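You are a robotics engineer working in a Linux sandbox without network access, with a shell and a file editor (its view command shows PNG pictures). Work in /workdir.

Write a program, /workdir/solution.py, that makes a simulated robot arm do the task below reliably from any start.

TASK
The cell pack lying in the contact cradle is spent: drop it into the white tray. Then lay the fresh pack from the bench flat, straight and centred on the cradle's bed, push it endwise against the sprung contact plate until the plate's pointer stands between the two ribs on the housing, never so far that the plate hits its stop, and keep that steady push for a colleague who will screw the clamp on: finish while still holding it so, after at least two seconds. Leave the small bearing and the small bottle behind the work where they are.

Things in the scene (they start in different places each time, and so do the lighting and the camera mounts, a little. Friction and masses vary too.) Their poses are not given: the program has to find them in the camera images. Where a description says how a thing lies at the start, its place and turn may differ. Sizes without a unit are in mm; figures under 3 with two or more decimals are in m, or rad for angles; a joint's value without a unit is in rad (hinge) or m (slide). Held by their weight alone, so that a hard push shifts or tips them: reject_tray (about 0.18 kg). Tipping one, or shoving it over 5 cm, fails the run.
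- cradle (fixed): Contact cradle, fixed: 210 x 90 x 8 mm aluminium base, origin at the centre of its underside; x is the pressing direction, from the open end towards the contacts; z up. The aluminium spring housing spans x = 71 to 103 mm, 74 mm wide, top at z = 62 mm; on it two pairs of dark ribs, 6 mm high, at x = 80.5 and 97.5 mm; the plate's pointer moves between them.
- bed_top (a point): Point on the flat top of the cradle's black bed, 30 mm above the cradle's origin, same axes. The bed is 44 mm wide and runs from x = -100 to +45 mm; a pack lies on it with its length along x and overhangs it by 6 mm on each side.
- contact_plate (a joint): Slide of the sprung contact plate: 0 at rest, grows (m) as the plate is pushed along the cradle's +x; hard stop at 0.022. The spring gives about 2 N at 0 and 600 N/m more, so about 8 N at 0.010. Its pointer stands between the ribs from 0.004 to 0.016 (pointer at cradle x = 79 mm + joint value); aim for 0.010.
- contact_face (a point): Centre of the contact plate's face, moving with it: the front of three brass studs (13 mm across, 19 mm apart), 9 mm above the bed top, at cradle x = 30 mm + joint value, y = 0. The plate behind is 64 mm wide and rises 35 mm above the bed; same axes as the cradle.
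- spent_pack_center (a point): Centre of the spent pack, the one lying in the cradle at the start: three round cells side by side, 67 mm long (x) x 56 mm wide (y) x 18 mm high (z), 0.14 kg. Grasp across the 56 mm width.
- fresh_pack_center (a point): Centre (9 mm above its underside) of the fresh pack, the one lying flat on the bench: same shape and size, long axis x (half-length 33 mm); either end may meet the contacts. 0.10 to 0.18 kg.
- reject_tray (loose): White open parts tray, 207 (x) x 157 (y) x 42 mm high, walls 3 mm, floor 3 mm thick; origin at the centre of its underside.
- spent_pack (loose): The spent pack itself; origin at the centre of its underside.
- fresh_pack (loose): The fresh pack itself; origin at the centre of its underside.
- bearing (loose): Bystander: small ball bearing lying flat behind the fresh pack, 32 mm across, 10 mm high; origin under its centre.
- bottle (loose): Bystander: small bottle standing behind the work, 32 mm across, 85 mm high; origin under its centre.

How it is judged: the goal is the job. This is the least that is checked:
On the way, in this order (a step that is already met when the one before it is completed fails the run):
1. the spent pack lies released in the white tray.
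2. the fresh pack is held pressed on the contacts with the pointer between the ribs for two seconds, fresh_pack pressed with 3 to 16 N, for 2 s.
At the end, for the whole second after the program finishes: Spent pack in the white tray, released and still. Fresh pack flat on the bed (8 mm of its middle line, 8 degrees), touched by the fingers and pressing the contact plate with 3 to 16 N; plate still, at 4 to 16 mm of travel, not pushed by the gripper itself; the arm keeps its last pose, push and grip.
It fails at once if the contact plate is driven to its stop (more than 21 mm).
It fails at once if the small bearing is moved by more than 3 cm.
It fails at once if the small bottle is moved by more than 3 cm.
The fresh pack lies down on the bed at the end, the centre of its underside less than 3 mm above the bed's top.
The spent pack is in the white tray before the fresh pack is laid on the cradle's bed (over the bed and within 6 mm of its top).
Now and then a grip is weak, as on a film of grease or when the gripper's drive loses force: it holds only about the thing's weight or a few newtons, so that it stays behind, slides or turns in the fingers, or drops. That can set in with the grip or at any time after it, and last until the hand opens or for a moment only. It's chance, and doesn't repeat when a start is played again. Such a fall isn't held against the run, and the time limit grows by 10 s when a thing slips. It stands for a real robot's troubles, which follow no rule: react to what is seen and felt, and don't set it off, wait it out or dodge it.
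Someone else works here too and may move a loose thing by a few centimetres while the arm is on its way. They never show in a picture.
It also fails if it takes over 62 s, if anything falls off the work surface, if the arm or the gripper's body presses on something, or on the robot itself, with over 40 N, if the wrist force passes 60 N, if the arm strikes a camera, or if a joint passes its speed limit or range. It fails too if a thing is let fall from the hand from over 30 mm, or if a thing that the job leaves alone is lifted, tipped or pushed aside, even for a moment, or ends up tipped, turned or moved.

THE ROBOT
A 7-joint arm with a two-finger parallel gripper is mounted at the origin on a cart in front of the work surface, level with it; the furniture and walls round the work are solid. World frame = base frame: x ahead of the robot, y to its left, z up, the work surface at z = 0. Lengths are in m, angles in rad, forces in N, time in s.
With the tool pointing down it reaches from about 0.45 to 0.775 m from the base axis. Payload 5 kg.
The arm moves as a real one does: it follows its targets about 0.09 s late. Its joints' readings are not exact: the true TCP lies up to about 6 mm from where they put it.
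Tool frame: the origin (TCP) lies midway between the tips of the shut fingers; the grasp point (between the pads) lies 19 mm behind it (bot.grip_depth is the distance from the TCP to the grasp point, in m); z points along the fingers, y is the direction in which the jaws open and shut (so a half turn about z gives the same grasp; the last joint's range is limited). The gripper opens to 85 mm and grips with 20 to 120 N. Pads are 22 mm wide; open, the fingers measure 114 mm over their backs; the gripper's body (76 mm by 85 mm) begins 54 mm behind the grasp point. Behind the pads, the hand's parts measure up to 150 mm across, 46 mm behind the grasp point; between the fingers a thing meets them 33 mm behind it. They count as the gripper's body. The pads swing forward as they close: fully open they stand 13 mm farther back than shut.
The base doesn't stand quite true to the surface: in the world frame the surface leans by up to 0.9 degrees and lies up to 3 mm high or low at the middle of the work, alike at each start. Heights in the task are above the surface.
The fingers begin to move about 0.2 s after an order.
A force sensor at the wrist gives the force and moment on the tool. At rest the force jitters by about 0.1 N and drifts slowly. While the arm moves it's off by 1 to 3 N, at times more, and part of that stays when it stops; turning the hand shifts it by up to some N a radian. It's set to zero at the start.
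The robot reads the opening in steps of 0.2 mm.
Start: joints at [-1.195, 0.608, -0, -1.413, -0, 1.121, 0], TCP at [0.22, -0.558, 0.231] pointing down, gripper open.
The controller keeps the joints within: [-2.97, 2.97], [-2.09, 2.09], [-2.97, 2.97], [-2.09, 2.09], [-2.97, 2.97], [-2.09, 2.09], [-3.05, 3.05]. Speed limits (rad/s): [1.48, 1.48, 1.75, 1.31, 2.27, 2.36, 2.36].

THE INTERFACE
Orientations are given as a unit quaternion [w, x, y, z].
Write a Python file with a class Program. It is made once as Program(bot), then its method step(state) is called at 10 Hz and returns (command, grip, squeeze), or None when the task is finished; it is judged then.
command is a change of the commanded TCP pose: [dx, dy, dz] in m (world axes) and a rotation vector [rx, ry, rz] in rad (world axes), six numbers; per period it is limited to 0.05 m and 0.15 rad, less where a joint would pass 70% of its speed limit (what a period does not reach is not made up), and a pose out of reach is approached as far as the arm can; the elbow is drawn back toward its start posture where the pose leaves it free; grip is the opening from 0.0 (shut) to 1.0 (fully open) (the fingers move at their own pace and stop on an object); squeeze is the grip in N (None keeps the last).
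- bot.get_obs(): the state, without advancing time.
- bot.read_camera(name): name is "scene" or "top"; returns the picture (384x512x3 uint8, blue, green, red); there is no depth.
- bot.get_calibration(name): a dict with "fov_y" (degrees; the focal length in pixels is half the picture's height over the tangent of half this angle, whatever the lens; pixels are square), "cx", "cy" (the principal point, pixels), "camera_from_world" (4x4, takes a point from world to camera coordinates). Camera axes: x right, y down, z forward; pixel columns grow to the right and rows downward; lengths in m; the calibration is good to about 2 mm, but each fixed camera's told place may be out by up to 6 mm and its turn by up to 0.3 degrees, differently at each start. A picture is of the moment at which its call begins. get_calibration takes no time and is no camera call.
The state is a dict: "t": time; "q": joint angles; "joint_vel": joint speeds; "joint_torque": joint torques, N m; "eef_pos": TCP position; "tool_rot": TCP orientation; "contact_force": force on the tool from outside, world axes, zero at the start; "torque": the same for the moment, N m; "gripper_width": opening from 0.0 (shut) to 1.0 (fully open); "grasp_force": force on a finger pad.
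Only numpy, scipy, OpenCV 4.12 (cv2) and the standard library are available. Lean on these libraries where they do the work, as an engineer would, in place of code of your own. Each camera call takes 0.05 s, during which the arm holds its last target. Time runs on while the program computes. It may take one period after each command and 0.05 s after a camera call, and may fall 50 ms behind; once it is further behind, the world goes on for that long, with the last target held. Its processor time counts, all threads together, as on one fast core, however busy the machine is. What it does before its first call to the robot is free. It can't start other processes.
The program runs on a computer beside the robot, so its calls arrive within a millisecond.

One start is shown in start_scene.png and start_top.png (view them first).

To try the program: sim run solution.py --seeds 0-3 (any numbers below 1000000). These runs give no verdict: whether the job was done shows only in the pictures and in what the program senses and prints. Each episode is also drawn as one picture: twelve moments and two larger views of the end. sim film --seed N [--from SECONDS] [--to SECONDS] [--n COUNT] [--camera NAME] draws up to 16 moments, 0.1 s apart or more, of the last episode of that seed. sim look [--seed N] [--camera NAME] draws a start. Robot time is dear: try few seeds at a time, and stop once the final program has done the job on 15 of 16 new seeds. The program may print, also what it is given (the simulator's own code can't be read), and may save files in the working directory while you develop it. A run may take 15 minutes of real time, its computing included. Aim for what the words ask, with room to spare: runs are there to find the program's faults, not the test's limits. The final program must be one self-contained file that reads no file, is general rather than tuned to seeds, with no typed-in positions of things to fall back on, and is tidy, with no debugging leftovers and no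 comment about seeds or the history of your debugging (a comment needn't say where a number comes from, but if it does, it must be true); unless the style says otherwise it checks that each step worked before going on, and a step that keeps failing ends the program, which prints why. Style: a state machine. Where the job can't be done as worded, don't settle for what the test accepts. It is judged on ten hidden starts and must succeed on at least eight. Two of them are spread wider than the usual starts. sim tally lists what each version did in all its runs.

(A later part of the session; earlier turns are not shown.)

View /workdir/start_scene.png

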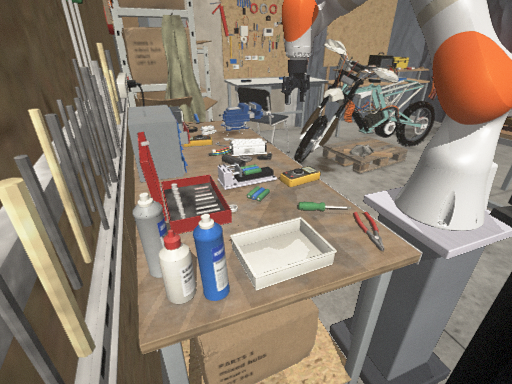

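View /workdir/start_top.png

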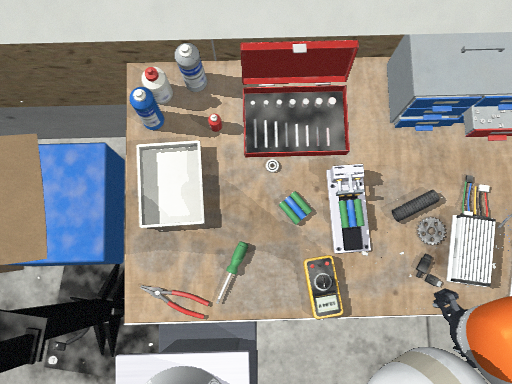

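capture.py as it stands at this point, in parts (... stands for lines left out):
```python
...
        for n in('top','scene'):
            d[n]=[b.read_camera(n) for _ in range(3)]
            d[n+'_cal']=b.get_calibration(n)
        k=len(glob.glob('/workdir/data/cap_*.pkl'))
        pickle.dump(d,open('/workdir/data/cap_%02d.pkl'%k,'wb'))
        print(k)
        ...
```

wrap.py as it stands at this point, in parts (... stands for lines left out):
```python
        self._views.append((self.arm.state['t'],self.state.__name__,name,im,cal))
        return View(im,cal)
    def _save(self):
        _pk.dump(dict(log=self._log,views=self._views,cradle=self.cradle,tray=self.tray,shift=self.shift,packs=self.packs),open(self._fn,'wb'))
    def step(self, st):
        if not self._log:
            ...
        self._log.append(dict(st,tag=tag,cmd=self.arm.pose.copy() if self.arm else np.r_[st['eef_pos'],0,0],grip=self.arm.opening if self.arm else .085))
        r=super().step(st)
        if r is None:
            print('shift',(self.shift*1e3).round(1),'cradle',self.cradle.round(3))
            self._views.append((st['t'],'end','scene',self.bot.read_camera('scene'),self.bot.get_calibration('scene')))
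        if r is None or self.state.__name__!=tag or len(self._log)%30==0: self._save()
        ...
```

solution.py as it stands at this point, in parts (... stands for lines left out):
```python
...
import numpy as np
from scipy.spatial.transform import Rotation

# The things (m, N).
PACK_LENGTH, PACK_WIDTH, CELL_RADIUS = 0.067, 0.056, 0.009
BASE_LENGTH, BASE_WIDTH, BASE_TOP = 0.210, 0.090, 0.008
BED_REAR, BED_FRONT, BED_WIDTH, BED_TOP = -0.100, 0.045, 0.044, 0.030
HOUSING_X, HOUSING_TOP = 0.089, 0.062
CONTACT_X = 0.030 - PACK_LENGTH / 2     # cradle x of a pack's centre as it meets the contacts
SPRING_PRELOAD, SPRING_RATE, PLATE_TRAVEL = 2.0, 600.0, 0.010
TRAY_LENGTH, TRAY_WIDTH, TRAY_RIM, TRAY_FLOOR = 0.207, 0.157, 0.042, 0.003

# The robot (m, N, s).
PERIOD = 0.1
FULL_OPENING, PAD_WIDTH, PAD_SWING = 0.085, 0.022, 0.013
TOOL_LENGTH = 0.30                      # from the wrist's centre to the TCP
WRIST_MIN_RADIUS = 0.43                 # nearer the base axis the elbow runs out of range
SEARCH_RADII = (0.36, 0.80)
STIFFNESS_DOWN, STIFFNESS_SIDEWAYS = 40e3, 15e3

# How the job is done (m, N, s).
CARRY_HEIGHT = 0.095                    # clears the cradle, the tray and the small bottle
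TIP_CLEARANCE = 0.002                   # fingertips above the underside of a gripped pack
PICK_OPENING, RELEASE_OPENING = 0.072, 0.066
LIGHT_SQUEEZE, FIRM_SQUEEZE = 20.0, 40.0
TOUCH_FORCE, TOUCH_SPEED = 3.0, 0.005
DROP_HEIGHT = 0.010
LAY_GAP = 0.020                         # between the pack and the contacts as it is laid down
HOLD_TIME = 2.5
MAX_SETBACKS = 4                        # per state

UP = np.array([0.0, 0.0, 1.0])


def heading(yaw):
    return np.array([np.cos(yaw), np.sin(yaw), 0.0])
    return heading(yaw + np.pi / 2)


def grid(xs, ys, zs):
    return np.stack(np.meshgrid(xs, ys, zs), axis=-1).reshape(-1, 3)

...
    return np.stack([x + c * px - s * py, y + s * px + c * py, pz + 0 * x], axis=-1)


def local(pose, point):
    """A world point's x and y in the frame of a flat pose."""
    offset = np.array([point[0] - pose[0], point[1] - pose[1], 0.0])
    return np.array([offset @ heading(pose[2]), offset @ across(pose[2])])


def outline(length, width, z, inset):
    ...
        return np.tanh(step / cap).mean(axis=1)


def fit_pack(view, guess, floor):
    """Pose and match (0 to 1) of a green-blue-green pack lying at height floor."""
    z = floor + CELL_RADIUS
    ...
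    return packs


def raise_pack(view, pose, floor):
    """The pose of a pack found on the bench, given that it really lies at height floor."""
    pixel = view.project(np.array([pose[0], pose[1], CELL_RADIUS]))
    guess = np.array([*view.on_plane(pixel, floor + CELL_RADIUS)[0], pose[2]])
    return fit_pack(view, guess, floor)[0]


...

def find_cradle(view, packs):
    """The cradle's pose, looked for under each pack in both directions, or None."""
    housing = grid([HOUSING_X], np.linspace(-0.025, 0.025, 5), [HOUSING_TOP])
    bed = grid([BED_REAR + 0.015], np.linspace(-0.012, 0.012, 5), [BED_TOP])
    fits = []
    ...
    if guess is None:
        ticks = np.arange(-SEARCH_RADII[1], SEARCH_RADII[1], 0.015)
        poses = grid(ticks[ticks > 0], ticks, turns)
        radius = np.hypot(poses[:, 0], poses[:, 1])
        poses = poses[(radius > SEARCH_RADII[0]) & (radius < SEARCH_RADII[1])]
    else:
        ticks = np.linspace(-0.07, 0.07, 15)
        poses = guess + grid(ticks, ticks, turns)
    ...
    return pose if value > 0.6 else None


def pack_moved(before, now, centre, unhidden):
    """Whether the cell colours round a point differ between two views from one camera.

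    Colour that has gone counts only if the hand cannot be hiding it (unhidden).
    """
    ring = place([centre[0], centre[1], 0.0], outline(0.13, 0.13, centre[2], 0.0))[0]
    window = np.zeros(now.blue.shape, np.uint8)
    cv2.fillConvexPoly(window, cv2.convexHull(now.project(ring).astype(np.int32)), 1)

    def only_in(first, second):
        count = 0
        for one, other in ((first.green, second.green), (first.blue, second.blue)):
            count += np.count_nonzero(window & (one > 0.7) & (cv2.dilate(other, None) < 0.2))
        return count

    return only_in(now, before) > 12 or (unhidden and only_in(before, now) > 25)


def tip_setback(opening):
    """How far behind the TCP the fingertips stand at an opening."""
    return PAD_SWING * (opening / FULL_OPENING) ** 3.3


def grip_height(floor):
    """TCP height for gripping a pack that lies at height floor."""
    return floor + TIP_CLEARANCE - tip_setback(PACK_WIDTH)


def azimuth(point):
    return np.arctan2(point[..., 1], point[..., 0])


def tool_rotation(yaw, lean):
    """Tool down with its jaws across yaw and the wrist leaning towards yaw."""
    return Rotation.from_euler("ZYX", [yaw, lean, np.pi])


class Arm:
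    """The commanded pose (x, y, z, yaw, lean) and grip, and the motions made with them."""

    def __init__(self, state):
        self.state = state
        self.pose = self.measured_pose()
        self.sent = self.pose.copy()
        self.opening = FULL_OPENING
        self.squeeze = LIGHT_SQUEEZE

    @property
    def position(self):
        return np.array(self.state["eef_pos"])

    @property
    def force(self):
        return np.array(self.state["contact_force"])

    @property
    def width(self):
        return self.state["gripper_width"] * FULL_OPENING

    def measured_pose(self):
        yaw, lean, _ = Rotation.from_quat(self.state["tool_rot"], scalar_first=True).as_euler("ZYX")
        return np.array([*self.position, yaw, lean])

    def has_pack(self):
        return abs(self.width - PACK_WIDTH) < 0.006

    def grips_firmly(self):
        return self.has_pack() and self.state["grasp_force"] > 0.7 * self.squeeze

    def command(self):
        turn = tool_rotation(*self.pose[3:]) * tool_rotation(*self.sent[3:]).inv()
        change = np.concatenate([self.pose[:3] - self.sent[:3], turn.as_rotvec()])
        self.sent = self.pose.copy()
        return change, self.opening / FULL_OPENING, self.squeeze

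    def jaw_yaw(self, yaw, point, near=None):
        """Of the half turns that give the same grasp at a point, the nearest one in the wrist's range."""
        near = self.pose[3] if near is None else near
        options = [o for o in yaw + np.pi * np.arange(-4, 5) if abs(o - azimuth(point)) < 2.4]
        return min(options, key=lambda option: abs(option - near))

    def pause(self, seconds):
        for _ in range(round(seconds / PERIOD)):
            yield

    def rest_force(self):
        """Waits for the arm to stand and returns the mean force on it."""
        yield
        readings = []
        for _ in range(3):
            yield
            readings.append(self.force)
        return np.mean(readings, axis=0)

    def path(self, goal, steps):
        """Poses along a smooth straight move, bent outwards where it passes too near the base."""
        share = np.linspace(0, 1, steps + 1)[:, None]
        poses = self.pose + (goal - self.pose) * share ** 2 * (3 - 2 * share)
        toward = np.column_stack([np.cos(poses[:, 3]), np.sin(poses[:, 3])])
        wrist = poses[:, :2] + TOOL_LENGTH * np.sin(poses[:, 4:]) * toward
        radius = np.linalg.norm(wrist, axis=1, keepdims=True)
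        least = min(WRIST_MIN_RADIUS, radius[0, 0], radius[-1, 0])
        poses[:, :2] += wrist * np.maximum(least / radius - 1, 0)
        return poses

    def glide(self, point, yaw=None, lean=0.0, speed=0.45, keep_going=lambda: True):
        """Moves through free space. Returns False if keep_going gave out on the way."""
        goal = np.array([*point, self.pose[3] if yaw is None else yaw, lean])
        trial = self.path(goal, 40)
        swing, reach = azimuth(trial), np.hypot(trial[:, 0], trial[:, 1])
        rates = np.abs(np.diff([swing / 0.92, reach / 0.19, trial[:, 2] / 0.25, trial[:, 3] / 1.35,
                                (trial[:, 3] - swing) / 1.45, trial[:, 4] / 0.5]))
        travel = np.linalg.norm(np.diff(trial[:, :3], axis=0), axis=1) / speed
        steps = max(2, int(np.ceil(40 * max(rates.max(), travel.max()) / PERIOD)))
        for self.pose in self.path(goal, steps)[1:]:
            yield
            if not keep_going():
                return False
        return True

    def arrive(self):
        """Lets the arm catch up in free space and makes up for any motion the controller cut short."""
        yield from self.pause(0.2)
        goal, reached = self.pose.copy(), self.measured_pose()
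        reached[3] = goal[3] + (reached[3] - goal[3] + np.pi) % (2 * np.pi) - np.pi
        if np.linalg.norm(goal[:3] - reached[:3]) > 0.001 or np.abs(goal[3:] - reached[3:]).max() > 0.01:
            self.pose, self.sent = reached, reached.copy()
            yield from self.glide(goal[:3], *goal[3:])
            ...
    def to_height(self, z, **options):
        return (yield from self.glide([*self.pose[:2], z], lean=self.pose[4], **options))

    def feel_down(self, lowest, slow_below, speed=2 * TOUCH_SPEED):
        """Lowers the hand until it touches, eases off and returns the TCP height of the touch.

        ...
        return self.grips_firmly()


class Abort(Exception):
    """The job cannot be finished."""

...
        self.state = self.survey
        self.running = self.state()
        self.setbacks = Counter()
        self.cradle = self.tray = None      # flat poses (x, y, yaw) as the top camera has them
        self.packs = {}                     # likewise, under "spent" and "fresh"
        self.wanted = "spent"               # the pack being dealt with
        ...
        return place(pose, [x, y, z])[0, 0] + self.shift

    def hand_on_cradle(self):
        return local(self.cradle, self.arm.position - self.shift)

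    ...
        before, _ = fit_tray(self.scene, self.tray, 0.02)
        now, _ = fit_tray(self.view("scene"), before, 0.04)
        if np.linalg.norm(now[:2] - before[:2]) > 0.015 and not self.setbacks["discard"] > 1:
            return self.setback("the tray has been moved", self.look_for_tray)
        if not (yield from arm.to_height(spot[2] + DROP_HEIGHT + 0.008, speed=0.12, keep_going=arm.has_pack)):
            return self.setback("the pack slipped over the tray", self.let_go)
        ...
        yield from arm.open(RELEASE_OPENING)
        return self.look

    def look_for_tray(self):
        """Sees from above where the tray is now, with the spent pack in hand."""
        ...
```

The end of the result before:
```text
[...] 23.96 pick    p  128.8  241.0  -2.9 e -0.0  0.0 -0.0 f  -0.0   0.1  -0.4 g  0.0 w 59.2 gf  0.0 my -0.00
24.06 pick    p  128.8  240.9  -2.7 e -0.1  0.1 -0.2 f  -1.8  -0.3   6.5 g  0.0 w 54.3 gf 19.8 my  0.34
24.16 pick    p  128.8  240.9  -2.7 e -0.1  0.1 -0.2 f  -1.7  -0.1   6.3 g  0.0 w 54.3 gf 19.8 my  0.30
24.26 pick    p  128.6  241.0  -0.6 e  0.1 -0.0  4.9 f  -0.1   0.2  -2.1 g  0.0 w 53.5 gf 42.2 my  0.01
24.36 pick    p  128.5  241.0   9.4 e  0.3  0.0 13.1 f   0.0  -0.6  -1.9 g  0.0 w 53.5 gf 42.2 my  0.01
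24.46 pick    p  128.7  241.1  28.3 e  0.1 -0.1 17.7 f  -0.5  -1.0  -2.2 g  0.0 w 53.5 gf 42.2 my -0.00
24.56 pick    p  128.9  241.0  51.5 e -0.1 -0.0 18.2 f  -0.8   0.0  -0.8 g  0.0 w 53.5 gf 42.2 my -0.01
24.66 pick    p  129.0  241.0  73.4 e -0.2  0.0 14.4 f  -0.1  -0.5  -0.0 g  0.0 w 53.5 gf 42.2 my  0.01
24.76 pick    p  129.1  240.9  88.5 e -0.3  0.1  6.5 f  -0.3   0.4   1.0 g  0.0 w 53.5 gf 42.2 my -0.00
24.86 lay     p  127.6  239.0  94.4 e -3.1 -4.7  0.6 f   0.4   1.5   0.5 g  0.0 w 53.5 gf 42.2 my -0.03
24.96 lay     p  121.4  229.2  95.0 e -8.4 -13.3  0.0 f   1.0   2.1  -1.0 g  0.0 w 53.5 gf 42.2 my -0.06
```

```bash
cd /workdir; cat > capture.py <<'E'
import pickle, uuid
class Program:
    def __init__(self, bot): self.bot=bot
    def step(self, s):
        b=self.bot; d={}
        for n in('top','scene'):
            d[n]=[b.read_camera(n)]; d[n+'_cal']=b.get_calibration(n)
        k=uuid.uuid4().hex[:6]+'%d'%(d['top'][0].sum()%1000)
        pickle.dump(d,open('/workdir/data/cap_x%s.pkl'%k,'wb')); print('id',k)
        return None
E
sim run capture.py --seeds 100-163 > cap.txt; grep -c ran cap.txt
cat > t2.py <<'E'
import pickle,glob,re
from solution import *
txt=open('cap.txt').read(); ids=dict((b,a) for a,b in re.findall(r'seed (\d+): ran.*?id (\w+)',txt,re.S))
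rows=[]
for f in sorted(glob.glob('data/cap_*.pkl')):
    d=pickle.load(open(f,'rb')); name=ids.get(f[10:-4],'c'+f[9:-4])
    v=View(d['top'][0],d['top_cal']); pk=find_packs(v); cr=find_cradle(v,pk); tr=find_tray(v)
    if len(pk)!=2 or cr is None or tr is None: print('FAIL',name,len(pk),cr,tr); cv2.imwrite('fail_%s.png'%name,d['top'][0]); continue
    sp,fp=sorted(pk,key=lambda p:np.linalg.norm(local(cr,p))); sp=raise_pack(v,sp,.03)
    def dist(pose,l,w,pts):
        q=np.abs([local(pose,p) for p in pts])-[l/2,w/2]; return np.linalg.norm(np.maximum(q,0),axis=1).min()*1e3
    fl=place(fp,grid([-.016,.016],[-.06,.06],[0]))[0]; fi=place(fp,grid([-.011,.011],[-.051,.051],[0]))[0]
    rows.append((name,dist(tr,.207,.157,fl),dist(cr,.21,.09,fi),dist(tr,.207,.157,[fp]),np.hypot(*fp[:2]),np.hypot(*cr[:2]),np.hypot(*tr[:2]),(cr[2]+np.pi)%(2*np.pi)-np.pi,*(local(cr,sp)*1e3),fit_cradle(v,cr)[1],fit_tray(v,tr,.005)[1],cr[1],tr[1],d['top'][0]))
A=np.array([r[1:-1] for r in rows]);np.set_printoptions(suppress=True,precision=3,linewidth=200)
print(len(rows),'flare-tray finger-cradle centre-tray r_fresh r_cr r_tray yaw spx spy crscore trscore cry try');print(A.min(0));print(A.max(0))
o=np.argsort(A[:,0])[:6];o2=np.argsort(A[:,1])[:3];o3=np.argsort(A[:,3])[:1];o4=np.argsort(-A[:,4])[:2]
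ims=[]
for i in [*o,*o2,*o3,*o4]:
    print(rows[i][0],A[i]); im=cv2.resize(rows[i][-1][100:310,110:410],None,fx=1.6,fy=1.6,interpolation=cv2.INTER_CUBIC);cv2.putText(im,rows[i][0],(5,20),0,.7,(0,255,255),2);ims.append(im)
cv2.imwrite('o.png',np.vstack([np.hstack(ims[i:i+4]) for i in range(0,12,4)]))
E
OMP_NUM_THREADS=1 python3 t2.py
```

View /workdir/o.png

```text
64
88 flare-tray finger-cradle centre-tray r_fresh r_cr r_tray yaw spx spy crscore trscore cry try
[  1.137  13.918  56.656   0.424   0.444   0.437  -0.141 -27.068  -2.689   0.438   0.802  -0.443  -0.431]
[195.562 207.258 250.313   0.604   0.678   0.673   0.153  -7.967   3.747   0.608   0.96    0.083   0.04 ]
110 [  1.137 150.125  59.119   0.428   0.503   0.554  -0.002 -19.236   1.      0.53    0.921  -0.348  -0.003]
143 [  1.37  184.636  61.561   0.426   0.561   0.612  -0.1   -25.964   1.852   0.516   0.872  -0.037  -0.376]
121 [  2.262  90.725  56.656   0.437   0.452   0.597   0.028 -26.042   1.941   0.488   0.842   0.005  -0.324]
c20 [ 15.739  84.071  77.826   0.465   0.628   0.485   0.006 -17.766   1.281   0.446   0.928  -0.386  -0.038]
158 [ 16.476 121.796  78.573   0.459   0.649   0.472   0.017 -10.863   1.056   0.527   0.838  -0.397  -0.014]
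c19 [ 18.418 150.117  79.557   0.511   0.634   0.528  -0.135 -10.008   2.814   0.52    0.818  -0.397   0.011]
100 [ 47.447  13.918 109.544   0.517   0.61    0.444  -0.025 -19.981   1.538   0.447   0.874  -0.369  -0.07 ]
c09 [ 20.864  18.672  81.056   0.453   0.489   0.568   0.099 -13.74    3.074   0.527   0.902  -0.032  -0.322]
107 [109.863  21.393 169.37    0.474   0.503   0.664   0.069 -12.06   -1.436   0.559   0.909  -0.072  -0.431]
145 [ 64.817  77.829  84.943   0.424   0.444   0.594   0.1   -10.891  -1.862   0.539   0.884  -0.05   -0.344]
106 [ 28.687 188.897  69.734   0.479   0.678   0.496  -0.016 -25.687   1.651   0.565   0.917  -0.428  -0.02 ]
132 [117.349 113.595 155.344   0.59    0.668   0.549   0.112 -21.348   3.429   0.579   0.93   -0.41    0.017]
```

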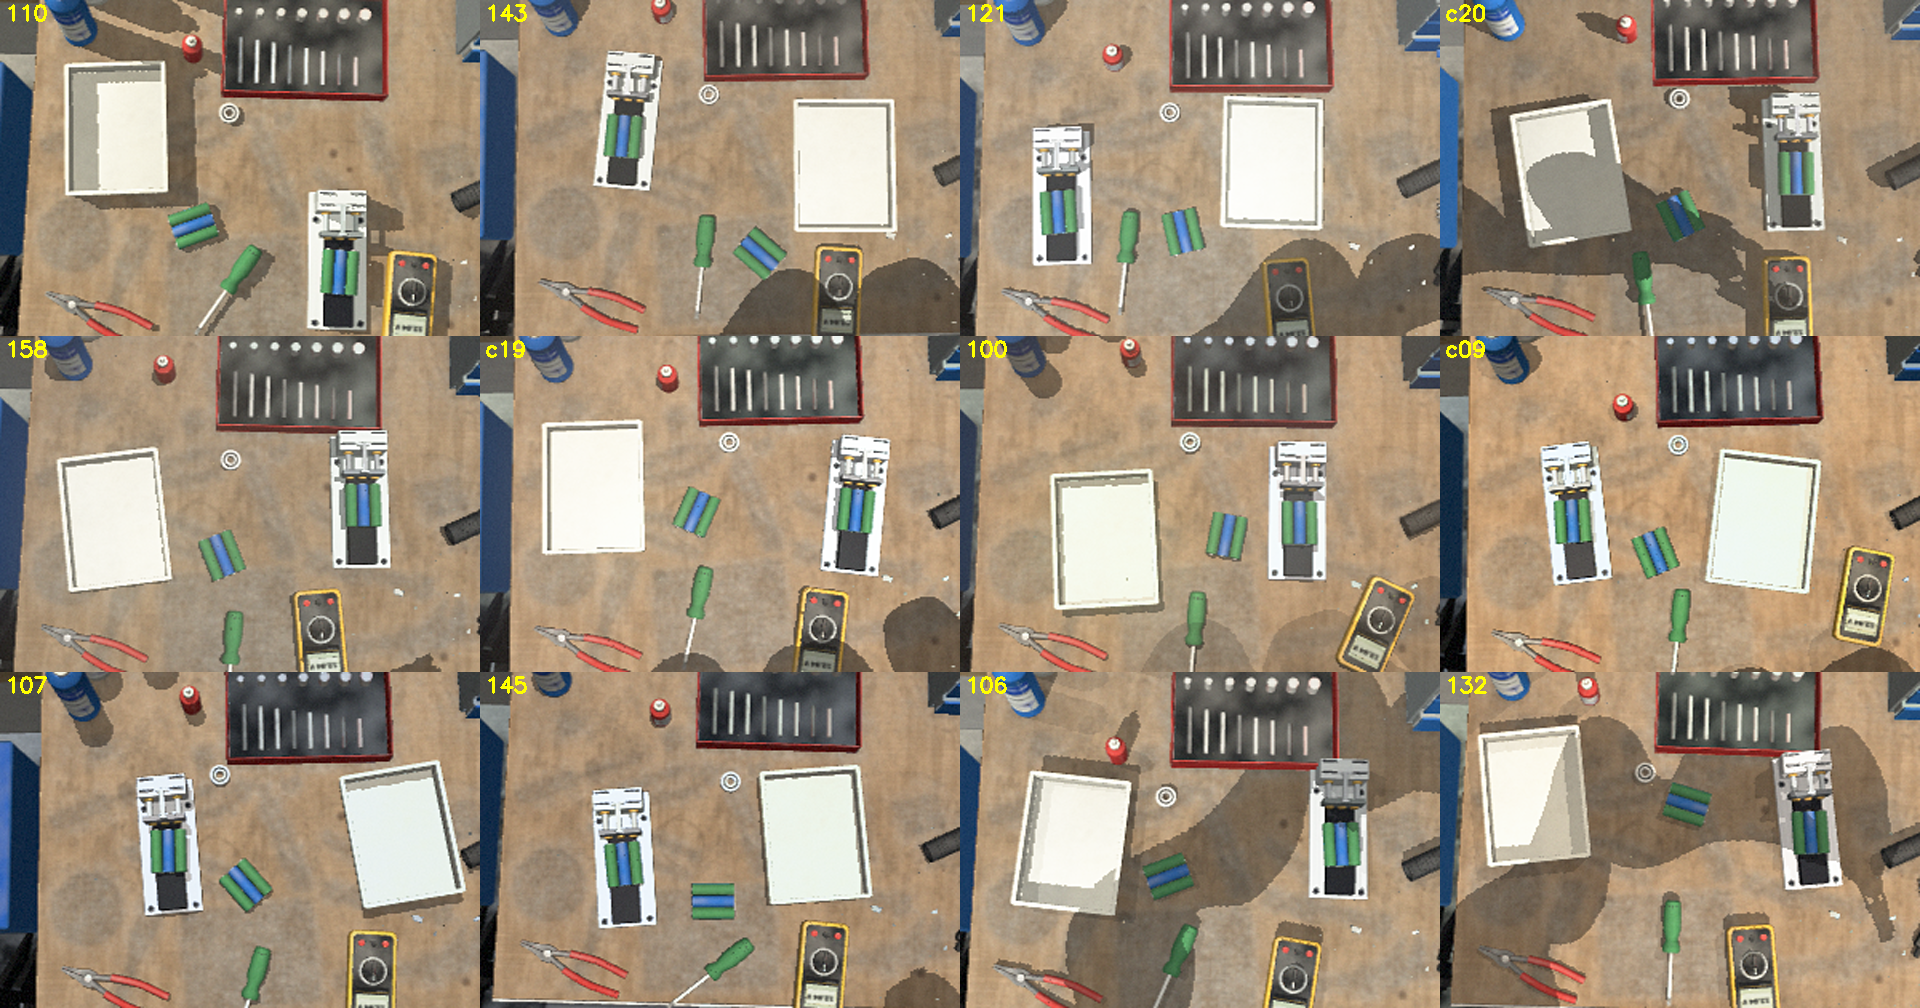

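```bash
cd /workdir; python3 - <<'E'
s=open('solution.py').read()
def rep(a,b):
    global s
    assert s.count(a)==1,a
    s=s.replace(a,b)
def cut(a,b,new):
    global s
    i=s.index(a); j=s.index(b,i) if b else len(s)
    s=s[:i]+new+s[j:]
cut("# The things (m, N).","UP = np.array",'''# The things (m, N).
PACK_LENGTH, PACK_WIDTH, CELL_RADIUS = 0.067, 0.056, 0.009
BASE_LENGTH, BASE_WIDTH, BASE_TOP = 0.210, 0.090, 0.008
BED_REAR, BED_FRONT, BED_WIDTH, BED_TOP = -0.100, 0.045, 0.044, 0.030
HOUSING_REAR, HOUSING_FRONT, HOUSING_WIDTH, HOUSING_TOP, RIB_TOP = 0.071, 0.103, 0.074, 0.062, 0.068
STUDS_X = 0.030
CONTACT_X = STUDS_X - PACK_LENGTH / 2   # cradle x of a pack's centre as it meets the contacts
SPRING_PRELOAD, SPRING_RATE, PLATE_TRAVEL = 2.0, 600.0, 0.010
TRAY_LENGTH, TRAY_WIDTH, TRAY_RIM, TRAY_WALL = 0.207, 0.157, 0.042, 0.003

# The robot (m, N, s).
PERIOD = 0.1
FULL_OPENING, PAD_WIDTH, PAD_SWING, FINGER_THICKNESS = 0.085, 0.022, 0.013, 0.0145
TOOL_LENGTH = 0.30                      # from the wrist's centre to the TCP
INNER_REACH = 0.416                     # with the wrist nearer the base axis the elbow is at its limit
SEARCH_RADII = (0.36, 0.80)
STIFFNESS_DOWN, STIFFNESS_SIDEWAYS = 40e3, 15e3

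# How the job is done (m, N, s).
CARRY_HEIGHT = 0.095                    # clears the cradle, the tray and the small bottle
TIP_CLEARANCE = 0.002                   # fingertips above the underside of a gripped pack
PICK_SLACK, RELEASE_SLACK = 0.016, 0.010    # opening beyond the size of the pack
LIGHT_SQUEEZE, FIRM_SQUEEZE = 20.0, 40.0
TOUCH_FORCE, TOUCH_SPEED, CAUTIOUS_SPEED, LOWERING_SPEED = 2.5, 0.004, 0.010, 0.08
DROP_HEIGHT = 0.010
LAY_GAP = 0.020                         # between the pack and the contacts as it is laid down
HOLD_TIME = 2.5
MAX_SETBACKS = 5                        # per state
MAX_ALARMS = 2                          # per thing that the scene camera reports as moved

''')
rep('''def local(pose, point):
    """A world point's x and y in the frame of a flat pose."""
    offset = np.array([point[0] - pose[0], point[1] - pose[1], 0.0])
    return np.array([offset @ heading(pose[2]), offset @ across(pose[2])])
''','''def local(pose, points):
    """The x and y of world points in the frame of a flat pose."""
    axes = np.array([heading(pose[2])[:2], across(pose[2])[:2]])
    return (points[..., :2] - pose[:2]) @ axes.T
''')
rep('''def azimuth(point):
    return np.arctan2(point[..., 1], point[..., 0])


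''','')
rep('''def grid(xs''','''def azimuth(points):
    return np.arctan2(points[..., 1], points[..., 0])


def radius(points):
    return np.hypot(points[..., 0], points[..., 1])


def grid(xs''')
cut("def fit_pack(view","def raise_pack",'''def pack_match(view, poses, floor):
    """How well (0 to 1) each pose shows the green-blue-green stripes of a pack at height floor."""
    along = np.linspace(-0.45, 0.45, 9) * PACK_LENGTH
    stripes = ((view.green, -PACK_WIDTH / 3), (view.blue, 0.0), (view.green, PACK_WIDTH / 3))
    return np.min([view.sample(layer, poses, grid(along, [y], [floor + CELL_RADIUS])).mean(axis=1)
                   for layer, y in stripes], axis=0)


def fit_pack(view, guess, floor):
    """The pose of a pack at height floor, from the edges of its cells near a guess."""
    cells = view.green + view.blue
    body, middle = ([outline(PACK_LENGTH, width, floor + CELL_RADIUS, inset) for inset in (0.002, -0.002)]
                    for width in (PACK_WIDTH, PACK_WIDTH / 3))
    return climb(lambda p: view.contrast(cells, p, *body) + view.contrast(view.blue, p, *middle),
                 guess, 0.005, 0.18, 5)[0]


def find_packs(view):
    """Poses of the packs in sight, the plainest first, as if they lay on the bench."""
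    _, _, stats, centres = cv2.connectedComponentsWithStats((view.blue > 0.5).astype(np.uint8))
    ticks = np.linspace(-0.02, 0.02, 11)
    offsets = grid(ticks, ticks, np.arange(0, np.pi, np.pi / 15))
    found = []
    for area, centre in zip(stats[:, cv2.CC_STAT_AREA], view.on_plane(centres, CELL_RADIUS)):
        if 60 < area < 600 and SEARCH_RADII[0] < radius(centre) < SEARCH_RADII[1]:
            poses = np.append(centre, 0.0) + offsets
            pose = fit_pack(view, poses[pack_match(view, poses, 0.0).argmax()], 0.0)
            found.append((pack_match(view, pose, 0.0)[0], pose))
    packs = []
    for match, pose in sorted(found, key=lambda item: -item[0]):
        if match > 0.45 and all(radius(pose - other) > CELL_RADIUS for other in packs):
            packs.append(pose)
    return packs


''')
rep("return fit_pack(view, guess, floor)[0]","return fit_pack(view, guess, floor)")
rep("grid([HOUSING_X],","grid([(HOUSING_REAR + HOUSING_FRONT) / 2],")
rep('''        radius = np.hypot(poses[:, 0], poses[:, 1])
        poses = poses[(radius > SEARCH_RADII[0]) & (radius < SEARCH_RADII[1])]
''','''        poses = poses[(radius(poses) > SEARCH_RADII[0]) & (radius(poses) < SEARCH_RADII[1])]
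''')
cut("def pack_moved","def tool_rotation",'''def pack_moved(before, now, centre, unhidden):
    """Whether the cell colours round a point differ between two views from one camera.

    Colour that has gone counts only if the hand cannot be hiding it (unhidden).
    """
    ring = place([centre[0], centre[1], 0.0], outline(0.13, 0.13, centre[2], 0.0))[0]
    window = np.zeros(now.blue.shape, np.uint8)
    cv2.fillConvexPoly(window, cv2.convexHull(now.project(ring).astype(np.int32)), 1)

    def only_in(first, second):
        return sum(np.count_nonzero(window & (one > 0.7) & (cv2.dilate(other, None) < 0.2))
                   for one, other in ((first.green, second.green), (first.blue, second.blue)))

    return only_in(now, before) > 12 or (unhidden and only_in(before, now) > 25)


def tray_moved(before, now, tray):
    """Whether the tray's rim has shifted between two views from one camera."""
    old, _ = fit_tray(before, tray, 0.02)
    new, _ = fit_tray(now, old, 0.04)
    return radius(new - old) > 0.015


def tip_setback(opening):
    """How far behind the TCP the fingertips stand at an opening."""
    return PAD_SWING * (opening / FULL_OPENING) ** 3.3


def hand_underside(opening):
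    """Points under the fingers and their flaring links: x, y from the TCP, height above the tips."""
    beyond_pad = np.linspace(0, 0.032, 8)
    rise = np.where(beyond_pad > FINGER_THICKNESS, 0.028 + 1.3 * (beyond_pad - FINGER_THICKNESS), 0.0)
    return np.array([[x, side * (opening / 2 + y), z] for x in np.linspace(-0.012, 0.012, 5)
                     for side in (-1, 1) for y, z in zip(beyond_pad, rise)])


class Layout:
    """Flat poses (x, y, yaw) of the cradle, the tray and the packs as the top camera has them."""

    def __init__(self, cradle, tray, spent, fresh):
        self.cradle, self.tray = cradle, tray
        self.packs = {"spent": spent, "fresh": fresh}
        self.floors = {"spent": BED_TOP, "fresh": 0.0}      # heights of their undersides

    def relief(self, points, without=None):
        """Height of the known things at world points, leaving out one pack."""
        def within(pose, rear, front, width, margin=0.002):
            x, y = np.moveaxis(local(pose, points), -1, 0)
            return (x > rear - margin) & (x < front + margin) & (np.abs(y) < width / 2 + margin)

        tray = (self.tray, -TRAY_LENGTH / 2, TRAY_LENGTH / 2, TRAY_WIDTH)
        heights = [np.where(within(*tray, -TRAY_WALL - 0.002), TRAY_WALL, TRAY_RIM) * within(*tray),
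                   BASE_TOP * within(self.cradle, -BASE_LENGTH / 2, BASE_LENGTH / 2, BASE_WIDTH),
                   BED_TOP * within(self.cradle, BED_REAR, BED_FRONT, BED_WIDTH),
                   RIB_TOP * within(self.cradle, STUDS_X + 0.004, HOUSING_FRONT, HOUSING_WIDTH)]
        heights += [(self.floors[name] + 2 * CELL_RADIUS) * within(pose, -PACK_LENGTH / 2, PACK_LENGTH / 2, PACK_WIDTH)
                    for name, pose in self.packs.items() if name != without]
        return np.max(heights, axis=0)

    def under(self, name, poses, share):
        """Heights of what lies under the middle share of a pack, were it at each of some poses."""
        ticks = np.linspace(-0.5, 0.5, 11) * share
        return self.relief(place(poses, grid(ticks * PACK_LENGTH, ticks * PACK_WIDTH, [0.0])), name)

    def lowest_tips(self, name, hands, opening):
        """How low the fingertips can go round a pack at each of some flat poses of the hand."""
        points = place(hands, hand_underside(opening))
        return (self.relief(points, name) - points[..., 2]).max(axis=1)

    def in_tray(self, name):
        room = np.array([TRAY_LENGTH, TRAY_WIDTH]) / 2 - 0.02
        return bool(np.all(np.abs(local(self.tray, self.packs[name])) < room))

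    def probe_x(self):
        """Cradle x at which the fingers can get at the bed's open end, or None if a pack is there."""
        for x in BED_REAR + np.array([0.022, 0.016, 0.010]):
            spot = place(self.cradle, grid(x + np.array([0.0, 0.012, 0.024]), [-0.035, 0.0, 0.035], [0.0]))
            if self.relief(spot).max() <= BED_TOP:
                return x
        return None

    def update(self, view, handled):
        """Takes in a new top view and returns the names of the packs seen.

        The packs look alike: they are told apart by the one not being handled moving least.
        """
        tray = find_tray(view, self.tray)
        self.tray = self.tray if tray is None else tray
        seen = find_packs(view)[:2]
        names = min((("spent", "fresh"), ("fresh", "spent")), key=lambda order: sum(
            (1 if name == handled else 3) * radius(pose - self.packs[name]) for name, pose in zip(order, seen)))
        self.packs.update(zip(names, seen))
        for name, pose in zip(names, seen):
            self.floors[name] = self.under(name, pose, 0.2).min()
            self.packs[name] = raise_pack(view, pose, self.floors[name])
        return names[:len(seen)]

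    def choose_grasp(self, name, shunned):
        """The least hindered hand pose round a pack and the size it grips.

        Across the width and in the middle is preferred; a grip of the shunned size comes last.
        """
        offsets = grid([0.0, -0.007, 0.007], [0.0, -0.004, 0.004], [0.0])
        options = []
        for turn, span, penalty in ((0.0, PACK_WIDTH, 0.0), (np.pi / 2, PACK_LENGTH, 0.002)):
            middle = self.packs[name] + [0.0, 0.0, turn]
            hands = place(middle, offsets)[0] + [0.0, 0.0, middle[2]]
            hindrance = np.maximum(self.lowest_tips(name, hands, span + PICK_SLACK) - self.floors[name], 0)
            costs = (hindrance + 3 * np.maximum(INNER_REACH + 0.004 - radius(hands), 0) + 0.1 * radius(offsets)
                     + penalty + 0.02 * (span == shunned))
            options.append((costs.min(), hands[costs.argmin()], span))
        return min(options, key=lambda option: option[0])[1:]

    def free_pose(self, name, near):
        """A pose close to near where a pack lies flat with room for the fingers on all its sides."""
        offsets = grid([0.0, -0.015, 0.015], [0.0, -0.02, 0.02], np.arange(-6, 6) * np.pi / 12)
        poses = near + offsets
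        costs = (self.under(name, poses, 1.0).max(axis=1)
                 + self.lowest_tips(name, poses, FULL_OPENING)
                 + self.lowest_tips(name, poses + [0.0, 0.0, np.pi / 2], FULL_OPENING)
                 + np.maximum(INNER_REACH + 0.01 - radius(poses), 0)
                 + 0.05 * radius(offsets) + 0.0002 * np.abs(offsets[:, 2]))
        return poses[costs.argmin()]


''')
rep('''        self.squeeze = LIGHT_SQUEEZE

    @property
    def position''','''        self.squeeze = LIGHT_SQUEEZE
        self.span = PACK_WIDTH              # the size of what it grips

    @property
    def position''')
rep("abs(self.width - PACK_WIDTH) < 0.006","-0.007 < self.width - self.span < 0.004")
rep('''    def command(self):''','''    def grip_height(self, floor):
        """TCP height for gripping a pack that lies at height floor."""
        return floor + TIP_CLEARANCE - tip_setback(self.span)

    def command(self):''')
rep('''        radius = np.linalg.norm(wrist, axis=1, keepdims=True)
        least = min(WRIST_MIN_RADIUS, radius[0, 0], radius[-1, 0])
        poses[:, :2] += wrist * np.maximum(least / radius - 1, 0)
''','''        least = min(INNER_REACH + 0.015, *radius(wrist[[0, -1]]))
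        poses[:, :2] += wrist * np.maximum(least / radius(wrist) - 1, 0)[:, None]
''')
rep('''        swing, reach = azimuth(trial), np.hypot(trial[:, 0], trial[:, 1])
        rates = np.abs(np.diff([swing / 0.92, reach / 0.19, trial[:, 2] / 0.25, trial[:, 3] / 1.35,
                                (trial[:, 3] - swing) / 1.45, trial[:, 4] / 0.5]))
''','''        # Each coordinate over the speed that its joints allow.
        rates = np.abs(np.diff([azimuth(trial) / 0.92, radius(trial) / 0.2, trial[:, 2] / 0.25, trial[:, 3] / 1.4,
                                (trial[:, 3] - azimuth(trial)) / 1.5, trial[:, 4] / 0.5]))
''')
cut("    def feel_down","class Abort",'''    def move_over(self, point, yaw, lean=0.0, **options):
        """Moves level to above a point and settles there. Returns False if that was broken off."""
        if not (yield from self.glide([*point[:2], self.pose[2]], yaw, lean, **options)):
            return False
        yield from self.arrive()
        return True

    def feel_down(self, lowest, slow_below=-np.inf):
        """Lowers the hand until it touches, eases off and returns the TCP height of the touch.

        It creeps below slow_below, where a touch is expected. Returns None if it gets to lowest freely.
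        """
        yield from self.pause(0.2)
        readings = [self.force[2]]
        while self.pose[2] > lowest:
            step = PERIOD * (TOUCH_SPEED if self.pose[2] < slow_below else CAUTIOUS_SPEED)
            self.pose[2] = max(lowest, self.pose[2] - step)
            yield
            push = self.force[2] - np.median(readings[-8:])
            if push > TOUCH_FORCE:
                height = self.position[2] + 0.5 * push / STIFFNESS_DOWN
                self.pose[2] = height + 0.001
                yield
                return height
            readings.append(self.force[2])
        return None

    def open(self, opening):
        """Opens the fingers and waits for them."""
        self.opening = min(opening, FULL_OPENING)
        for _ in range(12):
            yield
            if self.width > self.opening - 0.002:
                break

    def release(self):
        yield from self.open(self.span + RELEASE_SLACK)

    def grip(self):
        """Closes the fingers, twice if need be. Returns whether they hold the pack firmly."""
        for _ in range(2):
            self.opening, self.squeeze = 0.0, LIGHT_SQUEEZE
            yield from self.pause(0.3)
            for _ in range(4):
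                was_firm = self.grips_firmly()
                yield
                if was_firm and self.grips_firmly():
                    self.squeeze = FIRM_SQUEEZE
                    return True
            yield from self.open(self.span + PICK_SLACK)
        return False


''')
cut("class Program",None,'''class Program:
    def __init__(self, bot):
        self.bot = bot
        self.arm = None
        self.state = self.survey
        self.running = self.state()
        self.setbacks, self.alarms = Counter(), Counter()
        self.layout = None
        self.scene = None                   # the scene view from when the layout was last seen
        self.shift = np.zeros(3)            # from the top camera's coordinates to the arm's
        self.bed_felt = False
        self.wanted = "spent"               # the pack being dealt with
        self.fresh_home = None              # where the fresh pack lay at first
        self.failed_span = None             # the size of the grip that failed last
        self.askew = False                  # the held pack is tilted or gripped by its ends
        self.dropped_at = None              # where the arm let the spent pack go
        self.lay_height = None              # TCP height at which the held pack lies on the bed
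        self.zero = None                    # force reading with the pack held just clear of everything

    def step(self, state):
        if self.arm is None:
            self.arm = Arm(state)
        self.arm.state = state
        while self.state is not None:
            try:
                next(self.running)
                return self.arm.command()
            except StopIteration as finished:
                self.state = finished.value
                self.running = self.state and self.state()
            except Abort as reason:
                print(f"Stopped: {reason}")
                self.state = None
        return None

    # Helpers

    def setback(self, reason, next_state):
        """Counts a failure of the current state and gives up once there are too many."""
        name = self.state.__name__
        self.setbacks[name] += 1
        if self.setbacks[name] > MAX_SETBACKS:
            raise Abort(f"{name} keeps failing: {reason}")
        print(f"{self.arm.state['t']:.1f} s, {name}: {reason}")
        return next_state

    def view(self, name):
        return View(self.bot.read_camera(name), self.bot.get_calibration(name))

    def moved(self, name, unhidden=False):
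        """Whether the scene camera shows the tray or a pack away from where the layout has it."""
        if self.alarms[name] >= MAX_ALARMS:
            return False
        if name == "tray":
            alarm = tray_moved(self.scene, self.view("scene"), self.layout.tray)
        else:
            centre = [*self.layout.packs[name][:2], self.layout.floors[name] + CELL_RADIUS]
            alarm = pack_moved(self.scene, self.view("scene"), centre, unhidden)
        self.alarms[name] += int(alarm)
        return alarm

    def at(self, pose, x=0.0, z=0.0):
        """A point on the middle line of a seen thing, in the arm's coordinates."""
        return place(pose, [x, 0.0, z])[0, 0] + self.shift

    def hand_on_cradle(self):
        return local(self.layout.cradle, self.arm.position - self.shift)

    def lay_spot(self):
        """Where the fresh pack's underside goes on the bed: short of the contacts and within reach."""
        cradle = self.layout.cradle
        short = max(INNER_REACH - radius(self.at(cradle, CONTACT_X - LAY_GAP)), 0)
        return self.at(cradle, CONTACT_X - LAY_GAP + min(short, LAY_GAP / 2), BED_TOP)

    def load(self, force):
        """The push on the contacts that a force reading stands for."""
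        return (self.zero - force) @ heading(self.layout.cradle[2])

    def note_pack_at_hand(self):
        self.layout.packs[self.wanted] = np.array([*(self.arm.position - self.shift)[:2], self.arm.pose[3]])

    def rise(self, **options):
        """Goes up to the carrying height. Returns False if that was broken off."""
        height = CARRY_HEIGHT + self.shift[2]
        if self.arm.pose[2] > height - 0.002:
            return True
        return (yield from self.arm.to_height(height, **options))

    def carry(self, spot, yaw):
        return (yield from self.arm.move_over(spot, yaw, keep_going=self.arm.has_pack))

    def lower(self, height):
        return (yield from self.arm.to_height(height, speed=LOWERING_SPEED, keep_going=self.arm.has_pack))

    def stand_aside(self, things, attempt):
        """Swings the arm out of the top camera's line of sight, to the other side on each new attempt."""
        bearings = [azimuth(thing) for thing in things]
        margin = 0.34 + 0.05 * attempt
        sides = sorted([max(bearings) + margin, min(bearings) - margin],
                       key=lambda side: abs(side - azimuth(self.arm.pose) - 0.05))
        side = sides[attempt % 2]
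        yield from self.rise()
        yaw = np.clip(self.arm.pose[3], side - 2.4, side + 2.4)
        yield from self.arm.glide(0.48 * heading(side) + UP * self.arm.pose[2], yaw)
        yield

    def next_job(self):
        return self.pick if self.bed_felt or self.layout.probe_x() is None else self.touch_bed

    # States

    def survey(self):
        """Finds everything from the start pose."""
        yield
        top, self.scene = self.view("top"), self.view("scene")
        packs = find_packs(top)[:2]
        cradle, tray = find_cradle(top, packs), find_tray(top)
        if len(packs) < 2 or cradle is None or tray is None:
            yield from self.arm.glide(self.arm.pose[:3] + 0.02 * UP)
            return self.setback("cannot see the cradle, the tray and two packs", self.survey)
        spent, self.fresh_home = sorted(packs, key=lambda pack: radius(pack - cradle))
        self.layout = Layout(cradle, tray, raise_pack(top, spent, BED_TOP), self.fresh_home)
        return self.next_job()

    def touch_bed(self):
        """Finds the height of the bed's open end with the shut fingers."""
        arm, cradle = self.arm, self.layout.cradle
        spot = self.at(cradle, self.layout.probe_x() + 0.005 * self.setbacks["touch_bed"], BED_TOP)
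        # Leaning the hand keeps the wrist within reach; a corner of the fingertips then touches first.
        lean = np.arcsin(max(INNER_REACH + 0.012 - radius(spot), 0) / TOOL_LENGTH)
        expected = spot[2] + PAD_WIDTH / 2 * np.sin(lean)
        arm.opening = 0.0
        yield from arm.glide([*spot[:2], CARRY_HEIGHT], arm.jaw_yaw(cradle[2], spot, cradle[2]), lean)
        yield from arm.arrive()
        if self.moved("spent"):
            return self.setback("the spent pack has been moved", self.look)
        yield from arm.to_height(expected + 0.009)
        height = yield from arm.feel_down(expected - 0.012, np.inf)
        if height is None:
            yield from self.rise()
            return self.setback("the fingers did not meet the bed", self.touch_bed)
        self.shift[2] += height - expected
        return self.centre_on_bed

    def centre_on_bed(self):
        """Finds the bed's middle line by closing the fingers on its flanks while the arm gives way."""
        arm, side = self.arm, across(self.layout.cradle[2])
        yield from arm.open(0.082)
        yield from arm.to_height(arm.pose[2] - 0.018, speed=0.05)
        zero = yield from arm.rest_force()
        push = 0.0
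        while abs(push) < TOUCH_FORCE and arm.opening > BED_WIDTH - 0.004:
            arm.opening -= 0.002
            yield
            push = (arm.force - zero) @ side
        arm.pose[:3] += side * np.sign(push) * max(arm.width - BED_WIDTH, 0) / 2
        arm.opening = min(arm.opening, BED_WIDTH + 0.006)
        for _ in range(16):
            arm.opening = max(arm.opening - 0.002, BED_WIDTH - 0.004)
            yield
            push = (arm.force - zero) @ side
            if abs(arm.width - BED_WIDTH) < 0.002 and arm.state["grasp_force"] > 1 and abs(push) < 8:
                self.shift += side * self.hand_on_cradle()[1]
                self.bed_felt = True
                break
            arm.pose[:3] += side * 0.5 * push / STIFFNESS_SIDEWAYS
        yield from arm.open(PACK_WIDTH + PICK_SLACK)
        yield from self.rise()
        if not self.bed_felt:
            return self.setback("the fingers did not close on the bed", self.touch_bed)
        return self.pick

    def look(self):
        """Sees from above where the packs and the tray are now, and whether the spent pack is in it."""
        layout = self.layout
        yield from self.stand_aside([layout.packs["fresh"], layout.packs[self.wanted]], self.setbacks["look"])
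        top, self.scene = self.view("top"), self.view("scene")
        seen = layout.update(top, self.wanted)
        if self.wanted == "spent" and "spent" in seen and layout.in_tray("spent"):
            if self.dropped_at is not None:
                # The jaws centred the pack along the cradle's x, which ties down that axis too.
                along = heading(layout.cradle[2])
                error = (self.dropped_at - self.at(layout.packs["spent"])) @ along
                if abs(error) < 0.016:
                    self.shift += along * error
            self.wanted = "fresh"
        self.dropped_at = None
        if self.wanted not in seen:
            return self.setback(f"the {self.wanted} pack is out of sight", self.look)
        return self.next_job()

    def pick(self):
        """Grips the wanted pack and lifts it."""
        arm, layout, name = self.arm, self.layout, self.wanted
        hand, arm.span = layout.choose_grasp(name, self.failed_span)
        arm.opening = arm.span + PICK_SLACK
        floor = layout.floors[name]
        prop = layout.under(name, layout.packs[name], 0.85).max()
        stop = layout.lowest_tips(name, hand, arm.opening)[0]
        self.askew = prop > floor + 0.002 or arm.span != PACK_WIDTH
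        level = self.shift[2] - tip_setback(arm.opening)    # TCP height with the tips on the bench

        spot = self.at(hand)
        yield from arm.move_over(spot, arm.jaw_yaw(hand[2], spot, (arm.pose[3] + azimuth(spot)) / 2))
        if self.moved(name, unhidden=floor < BED_TOP):
            return self.setback(f"the {name} pack has been moved", self.look)
        yield from arm.to_height(level + max(prop + 2 * CELL_RADIUS, stop) + 0.005)
        if self.moved(name):
            return self.setback(f"the {name} pack has been moved", self.look)

        if stop < floor - 0.008:
            # The pack overhangs what it lies on, so the fingers have nothing to touch.
            touch = yield from arm.feel_down(arm.grip_height(floor + self.shift[2]))
        else:
            touch = yield from arm.feel_down(level + floor - 0.012, level + max(floor, stop) + 0.0045)
        if touch is not None:
            yield from arm.to_height(arm.grip_height(touch + tip_setback(arm.opening)))
        if self.moved(name):
            return self.setback(f"the {name} pack has been moved", self.look)
        blocked = touch is not None and touch > level + prop + CELL_RADIUS
        if blocked or not (yield from arm.grip()):
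            self.failed_span = arm.span if blocked or self.failed_span is None else None
            return self.setback("the fingers are blocked" if blocked else "no firm grip", self.look)
        self.failed_span = None
        if not (yield from self.rise(keep_going=arm.has_pack)):
            return self.setback("the pack slipped on lifting", self.let_go)
        if name == "spent":
            return self.discard
        return self.set_aside if self.askew or not self.bed_felt else self.lay

    def let_go(self):
        """After a slip: stops, and sets down whatever is still caught between the fingers."""
        arm = self.arm
        self.note_pack_at_hand()
        arm.pose[2] = max(arm.pose[2], arm.position[2] + 0.005)
        arm.squeeze = LIGHT_SQUEEZE
        yield from arm.pause(0.5)
        if arm.width > CELL_RADIUS and arm.state["grasp_force"] > 1:
            yield from arm.feel_down(self.shift[2] - 0.005)
            yield from arm.open(arm.width + RELEASE_SLACK)
        return self.look

    def discard(self):
        """Carries the spent pack to the tray and lets it go just above the floor."""
        arm = self.arm
        spot = self.at(self.layout.tray, z=TRAY_WALL)
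        if not (yield from self.carry(spot, arm.jaw_yaw(self.layout.cradle[2] + np.pi / 2, spot, azimuth(spot)))):
            return self.setback("the pack slipped on the way", self.let_go)
        if self.moved("tray"):
            return self.setback("the tray has been moved", self.look_for_tray)
        resting = arm.grip_height(spot[2])
        if not (yield from self.lower(resting + DROP_HEIGHT + 0.004)):
            return self.setback("the pack slipped over the tray", self.let_go)
        # A tilted pack has farther to fall, so it is taken right down.
        yield from arm.feel_down(resting + (-DROP_HEIGHT if self.askew else DROP_HEIGHT), resting + DROP_HEIGHT)
        self.note_pack_at_hand()
        self.dropped_at = arm.position if arm.has_pack() and not self.askew else None
        yield from arm.release()
        return self.look

    def look_for_tray(self):
        """Sees from above where the tray is now, with the spent pack in hand."""
        yield from self.stand_aside([self.layout.tray], self.setbacks["look_for_tray"])
        top, self.scene = self.view("top"), self.view("scene")
        tray = find_tray(top, self.layout.tray)
        if tray is None:
            return self.setback("the tray is out of sight", self.look_for_tray)
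        self.layout.tray = tray
        return self.discard

    def set_aside(self):
        """Puts the fresh pack flat on a free patch of bench, where it can be gripped properly."""
        arm = self.arm
        pose = self.layout.free_pose("fresh", self.fresh_home)
        spot = self.at(pose)
        resting = arm.grip_height(spot[2])
        if not ((yield from self.carry(spot, arm.jaw_yaw(pose[2], spot))) and (yield from self.lower(resting + 0.014))):
            return self.setback("the pack slipped on the way", self.let_go)
        yield from arm.feel_down(resting - 0.008, resting + 0.006)
        self.note_pack_at_hand()
        yield from arm.release()
        return self.setback("the fresh pack needs a better grip", self.look)

    def lay(self):
        """Carries the fresh pack to the cradle and lowers it until it is felt to lie on the bed."""
        arm, spot = self.arm, self.lay_spot()
        resting = arm.grip_height(spot[2])
        yaw = arm.jaw_yaw(self.layout.cradle[2], spot)
        if not ((yield from self.carry(spot, yaw)) and (yield from self.lower(resting + 0.010))):
            return self.setback("the pack slipped on the way", self.let_go)
        self.lay_height = yield from arm.feel_down(resting - 0.005, resting + 0.007)
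        if self.lay_height is None or not arm.has_pack():
            return self.setback("the pack was not felt on the bed", self.start_over)
        if abs(self.lay_height - resting) > 0.002 or not arm.grips_firmly():
            return self.setback("the pack has shifted in the fingers", self.regrip)
        return self.push

    def start_over(self):
        """Leaves the fresh pack on the bed, to be looked at and picked up anew."""
        self.note_pack_at_hand()
        yield from self.arm.release()
        return self.look

    def regrip(self):
        """Lets the fresh pack settle flat on the bed and takes a new grip on it."""
        arm, spot = self.arm, self.lay_spot()
        resting = arm.grip_height(spot[2])
        yield from arm.release()
        if (yield from arm.feel_down(resting)) is not None or not (yield from arm.grip()):
            return self.setback("no firm grip", self.start_over)
        yield from arm.to_height(resting + 0.002)
        back = self.at(self.layout.cradle, min(self.hand_on_cradle()[0], CONTACT_X - LAY_GAP / 2))
        yield from arm.glide([*back[:2], arm.pose[2]], speed=0.05)
        self.lay_height = yield from arm.feel_down(resting - 0.004, np.inf)
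        if self.lay_height is None:
            return self.setback("the pack was not felt on the bed", self.start_over)
        return self.push

    def push(self):
        """Slides the pack up to the contacts and on by the plate's travel."""
        arm, stride = self.arm, 0.001
        arm.pose[2] = self.lay_height + 0.0004
        self.zero = yield from arm.rest_force()
        free, contact = [self.zero] * 3, None
        # The arm trails its target, so it runs on by about a stride after the loop ends.
        while contact is None or self.hand_on_cradle()[0] < contact + PLATE_TRAVEL - 1.5 * stride:
            arm.pose[:3] += stride * heading(self.layout.cradle[2])
            arm.pose[2] += 0.5 * max(arm.force[2] - self.zero[2] - 4.0, 0) / STIFFNESS_DOWN
            yield
            x, load = self.hand_on_cradle()[0], self.load(arm.force)
            if load < 0.65 * SPRING_PRELOAD and (contact is None or x < contact + 3 * stride):
                contact = None
                free.append(arm.force)
                self.zero = np.median(free[-8:], axis=0)
            elif contact is None:
                contact = x - stride
            if not arm.grips_firmly():
                return self.setback("the grip went weak", self.back_off)
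            if contact is None and x > CONTACT_X + 0.014:
                return self.setback("the contacts were not felt", self.back_off)
            if load > SPRING_PRELOAD + 1.4 * PLATE_TRAVEL * SPRING_RATE:
                break
        load = self.load((yield from arm.rest_force()))
        by_force, by_position = (load - SPRING_PRELOAD) / SPRING_RATE, self.hand_on_cradle()[0] - contact
        outcome = f"{load:.1f} N at {by_position * 1000:.1f} mm past the first contact"
        if max(abs(by_force - PLATE_TRAVEL), abs(by_position - PLATE_TRAVEL)) > 0.003:
            return self.setback(f"{outcome} does not fit the spring", self.back_off)
        print(f"Pushing with {outcome}.")
        return self.hold

    def hold(self):
        """Seats the pack, which was eased off the bed to slide, then keeps the push and watches it."""
        arm = self.arm
        while arm.force[2] - self.zero[2] < 4.5 and arm.pose[2] > self.lay_height - 0.0006 and arm.grips_firmly():
            arm.pose[2] -= 0.00007
            yield
        loads = []
        for _ in range(round(HOLD_TIME / PERIOD)):
            yield
            loads.append(self.load(arm.force))
            recent = np.mean(loads[-3:])
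            too_light = recent < SPRING_PRELOAD + 0.6 * PLATE_TRAVEL * SPRING_RATE
            if too_light or recent < np.mean(loads[:4]) - 1.5 or not arm.grips_firmly():
                return self.setback("the pack gave way", self.back_off)
        print("Done: the fresh pack is held on the contacts.")
        return None

    def back_off(self):
        """Lets the plate return gently, then opens the fingers and centres them on the pack again."""
        arm, cradle = self.arm, self.layout.cradle
        arm.pose[2] = max(arm.pose[2], self.lay_height + 0.0006)
        for _ in range(12):
            yield
            if self.load(arm.force) < 0.5 * SPRING_PRELOAD:
                break
            arm.pose[:3] -= 0.0015 * heading(cradle[2])
        if self.setbacks["push"] % 3 == 2 or not arm.has_pack():
            return self.start_over
        yield from arm.release()
        middle = self.at(cradle, min(self.hand_on_cradle()[0], CONTACT_X - 0.002))
        yield from arm.glide([*middle[:2], arm.pose[2]], speed=0.05)
        return self.regrip
''')
open('solution.py','w').write(s)
w=open('wrap.py').read()
w=w.replace("cradle=self.cradle,tray=self.tray,shift=self.shift,packs=self.packs","cradle=self.layout and self.layout.cradle,shift=self.shift").replace("self.cradle.round","self.layout.cradle.round")
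open('wrap.py','w').write(w)
m=open('measure.py').read().replace("self.cradle","self.layout.cradle")
open('measure.py','w').write(m)
E
cat > t3.py <<'E'
import pickle,glob,time
from solution import *
import solution
cv2.setNumThreads(1)
cnt=Counter(); T=[]
for f in sorted(glob.glob('data/cap_*.pkl')):
    d=pickle.load(open(f,'rb'));t=time.process_time()
    v=View(d['top'][0],d['top_cal']); pk=find_packs(v); cr=find_cradle(v,pk); tr=find_tray(v); T.append(time.process_time()-t)
    assert len(pk)==2
    sp,fp=sorted(pk,key=lambda p:radius(p-cr)); L=Layout(cr,tr,raise_pack(v,sp,.03),fp)
    L.update(v,'spent'); assert L.floors=={'spent':.03,'fresh':0},L.floors
    o=[L.probe_x() and round(L.probe_x(),3)]
    for n in('spent','fresh'):
        h,s=L.choose_grasp(n,None); o+=[tuple((local(L.packs[n],h)*1e3).round().astype(int).tolist()),s,float(L.under(n,L.packs[n],.85).max()),float(L.lowest_tips(n,h,s+PICK_SLACK)[0].round(3))]
    L.free_pose('fresh',fp)
    cnt[str(o)]+=1
for k,v in cnt.items(): print(v,k)
print(np.mean(T))
# scene-change margins on logged views
for f in sorted(glob.glob('logs/*.pkl')):
    D=pickle.load(open(f,'rb')); out=[]
    for t,tag,name,im,cal in D['views']:
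        v=View(im,cal)
        if name=='top':
            if tag in('survey','look'): pk=find_packs(v)
        elif tag in('survey','look','look_for_tray'): ref=v
        elif tag=='pick':
            e=min(D['log'],key=lambda e:abs(e['t']-t)); c=min(pk,key=lambda p:radius(p-e['eef_pos']))
            ring = place([c[0], c[1], 0.0], outline(0.13, 0.13, .039 if t<14 else .009, 0.0))[0]
            window = np.zeros(v.blue.shape, np.uint8); cv2.fillConvexPoly(window, cv2.convexHull(v.project(ring).astype(np.int32)), 1)
            oi=lambda first,second:sum(np.count_nonzero(window & (one > 0.7) & (cv2.dilate(other, None) < 0.2)) for one, other in ((first.green, second.green), (first.blue, second.blue)))
            out.append((int(oi(v,ref)),int(oi(ref,v))))
    print(f,out)
E
OMP_NUM_THREADS=1 python3 t3.py
```

```text
52 [np.float64(-0.078), (0, 0), 0.056, 0.03, 0.008, (0, 0), 0.056, 0.0, 0.0]
10 [np.float64(-0.09), (0, 0), 0.056, 0.03, 0.008, (0, 0), 0.056, 0.0, 0.0]
25 [np.float64(-0.084), (0, 0), 0.056, 0.03, 0.008, (0, 0), 0.056, 0.0, 0.0]
1 [np.float64(-0.09), (0, 0), 0.056, 0.03, 0.008, (0, 0), 0.067, 0.0, 0.0]
0.28374676292045464
logs/r000.pkl [(0, 14), (0, 28), (0, 0), (0, 0)]
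logs/r001.pkl [(0, 1), (0, 3), (0, 0), (0, 3)]
logs/r002.pkl [(0, 45), (0, 67), (0, 0), (0, 12)]
logs/r003.pkl [(0, 3), (0, 5), (0, 0), (0, 0)]
logs/r004.pkl [(0, 54), (0, 69), (0, 0), (0, 0)]
logs/r005.pkl [(0, 1), (0, 7), (0, 0), (0, 11)]
logs/r006.pkl [(0, 15), (0, 22), (0, 0), (0, 14)]
logs/r007.pkl [(0, 3), (0, 7), (0, 0), (0, 26)]
```

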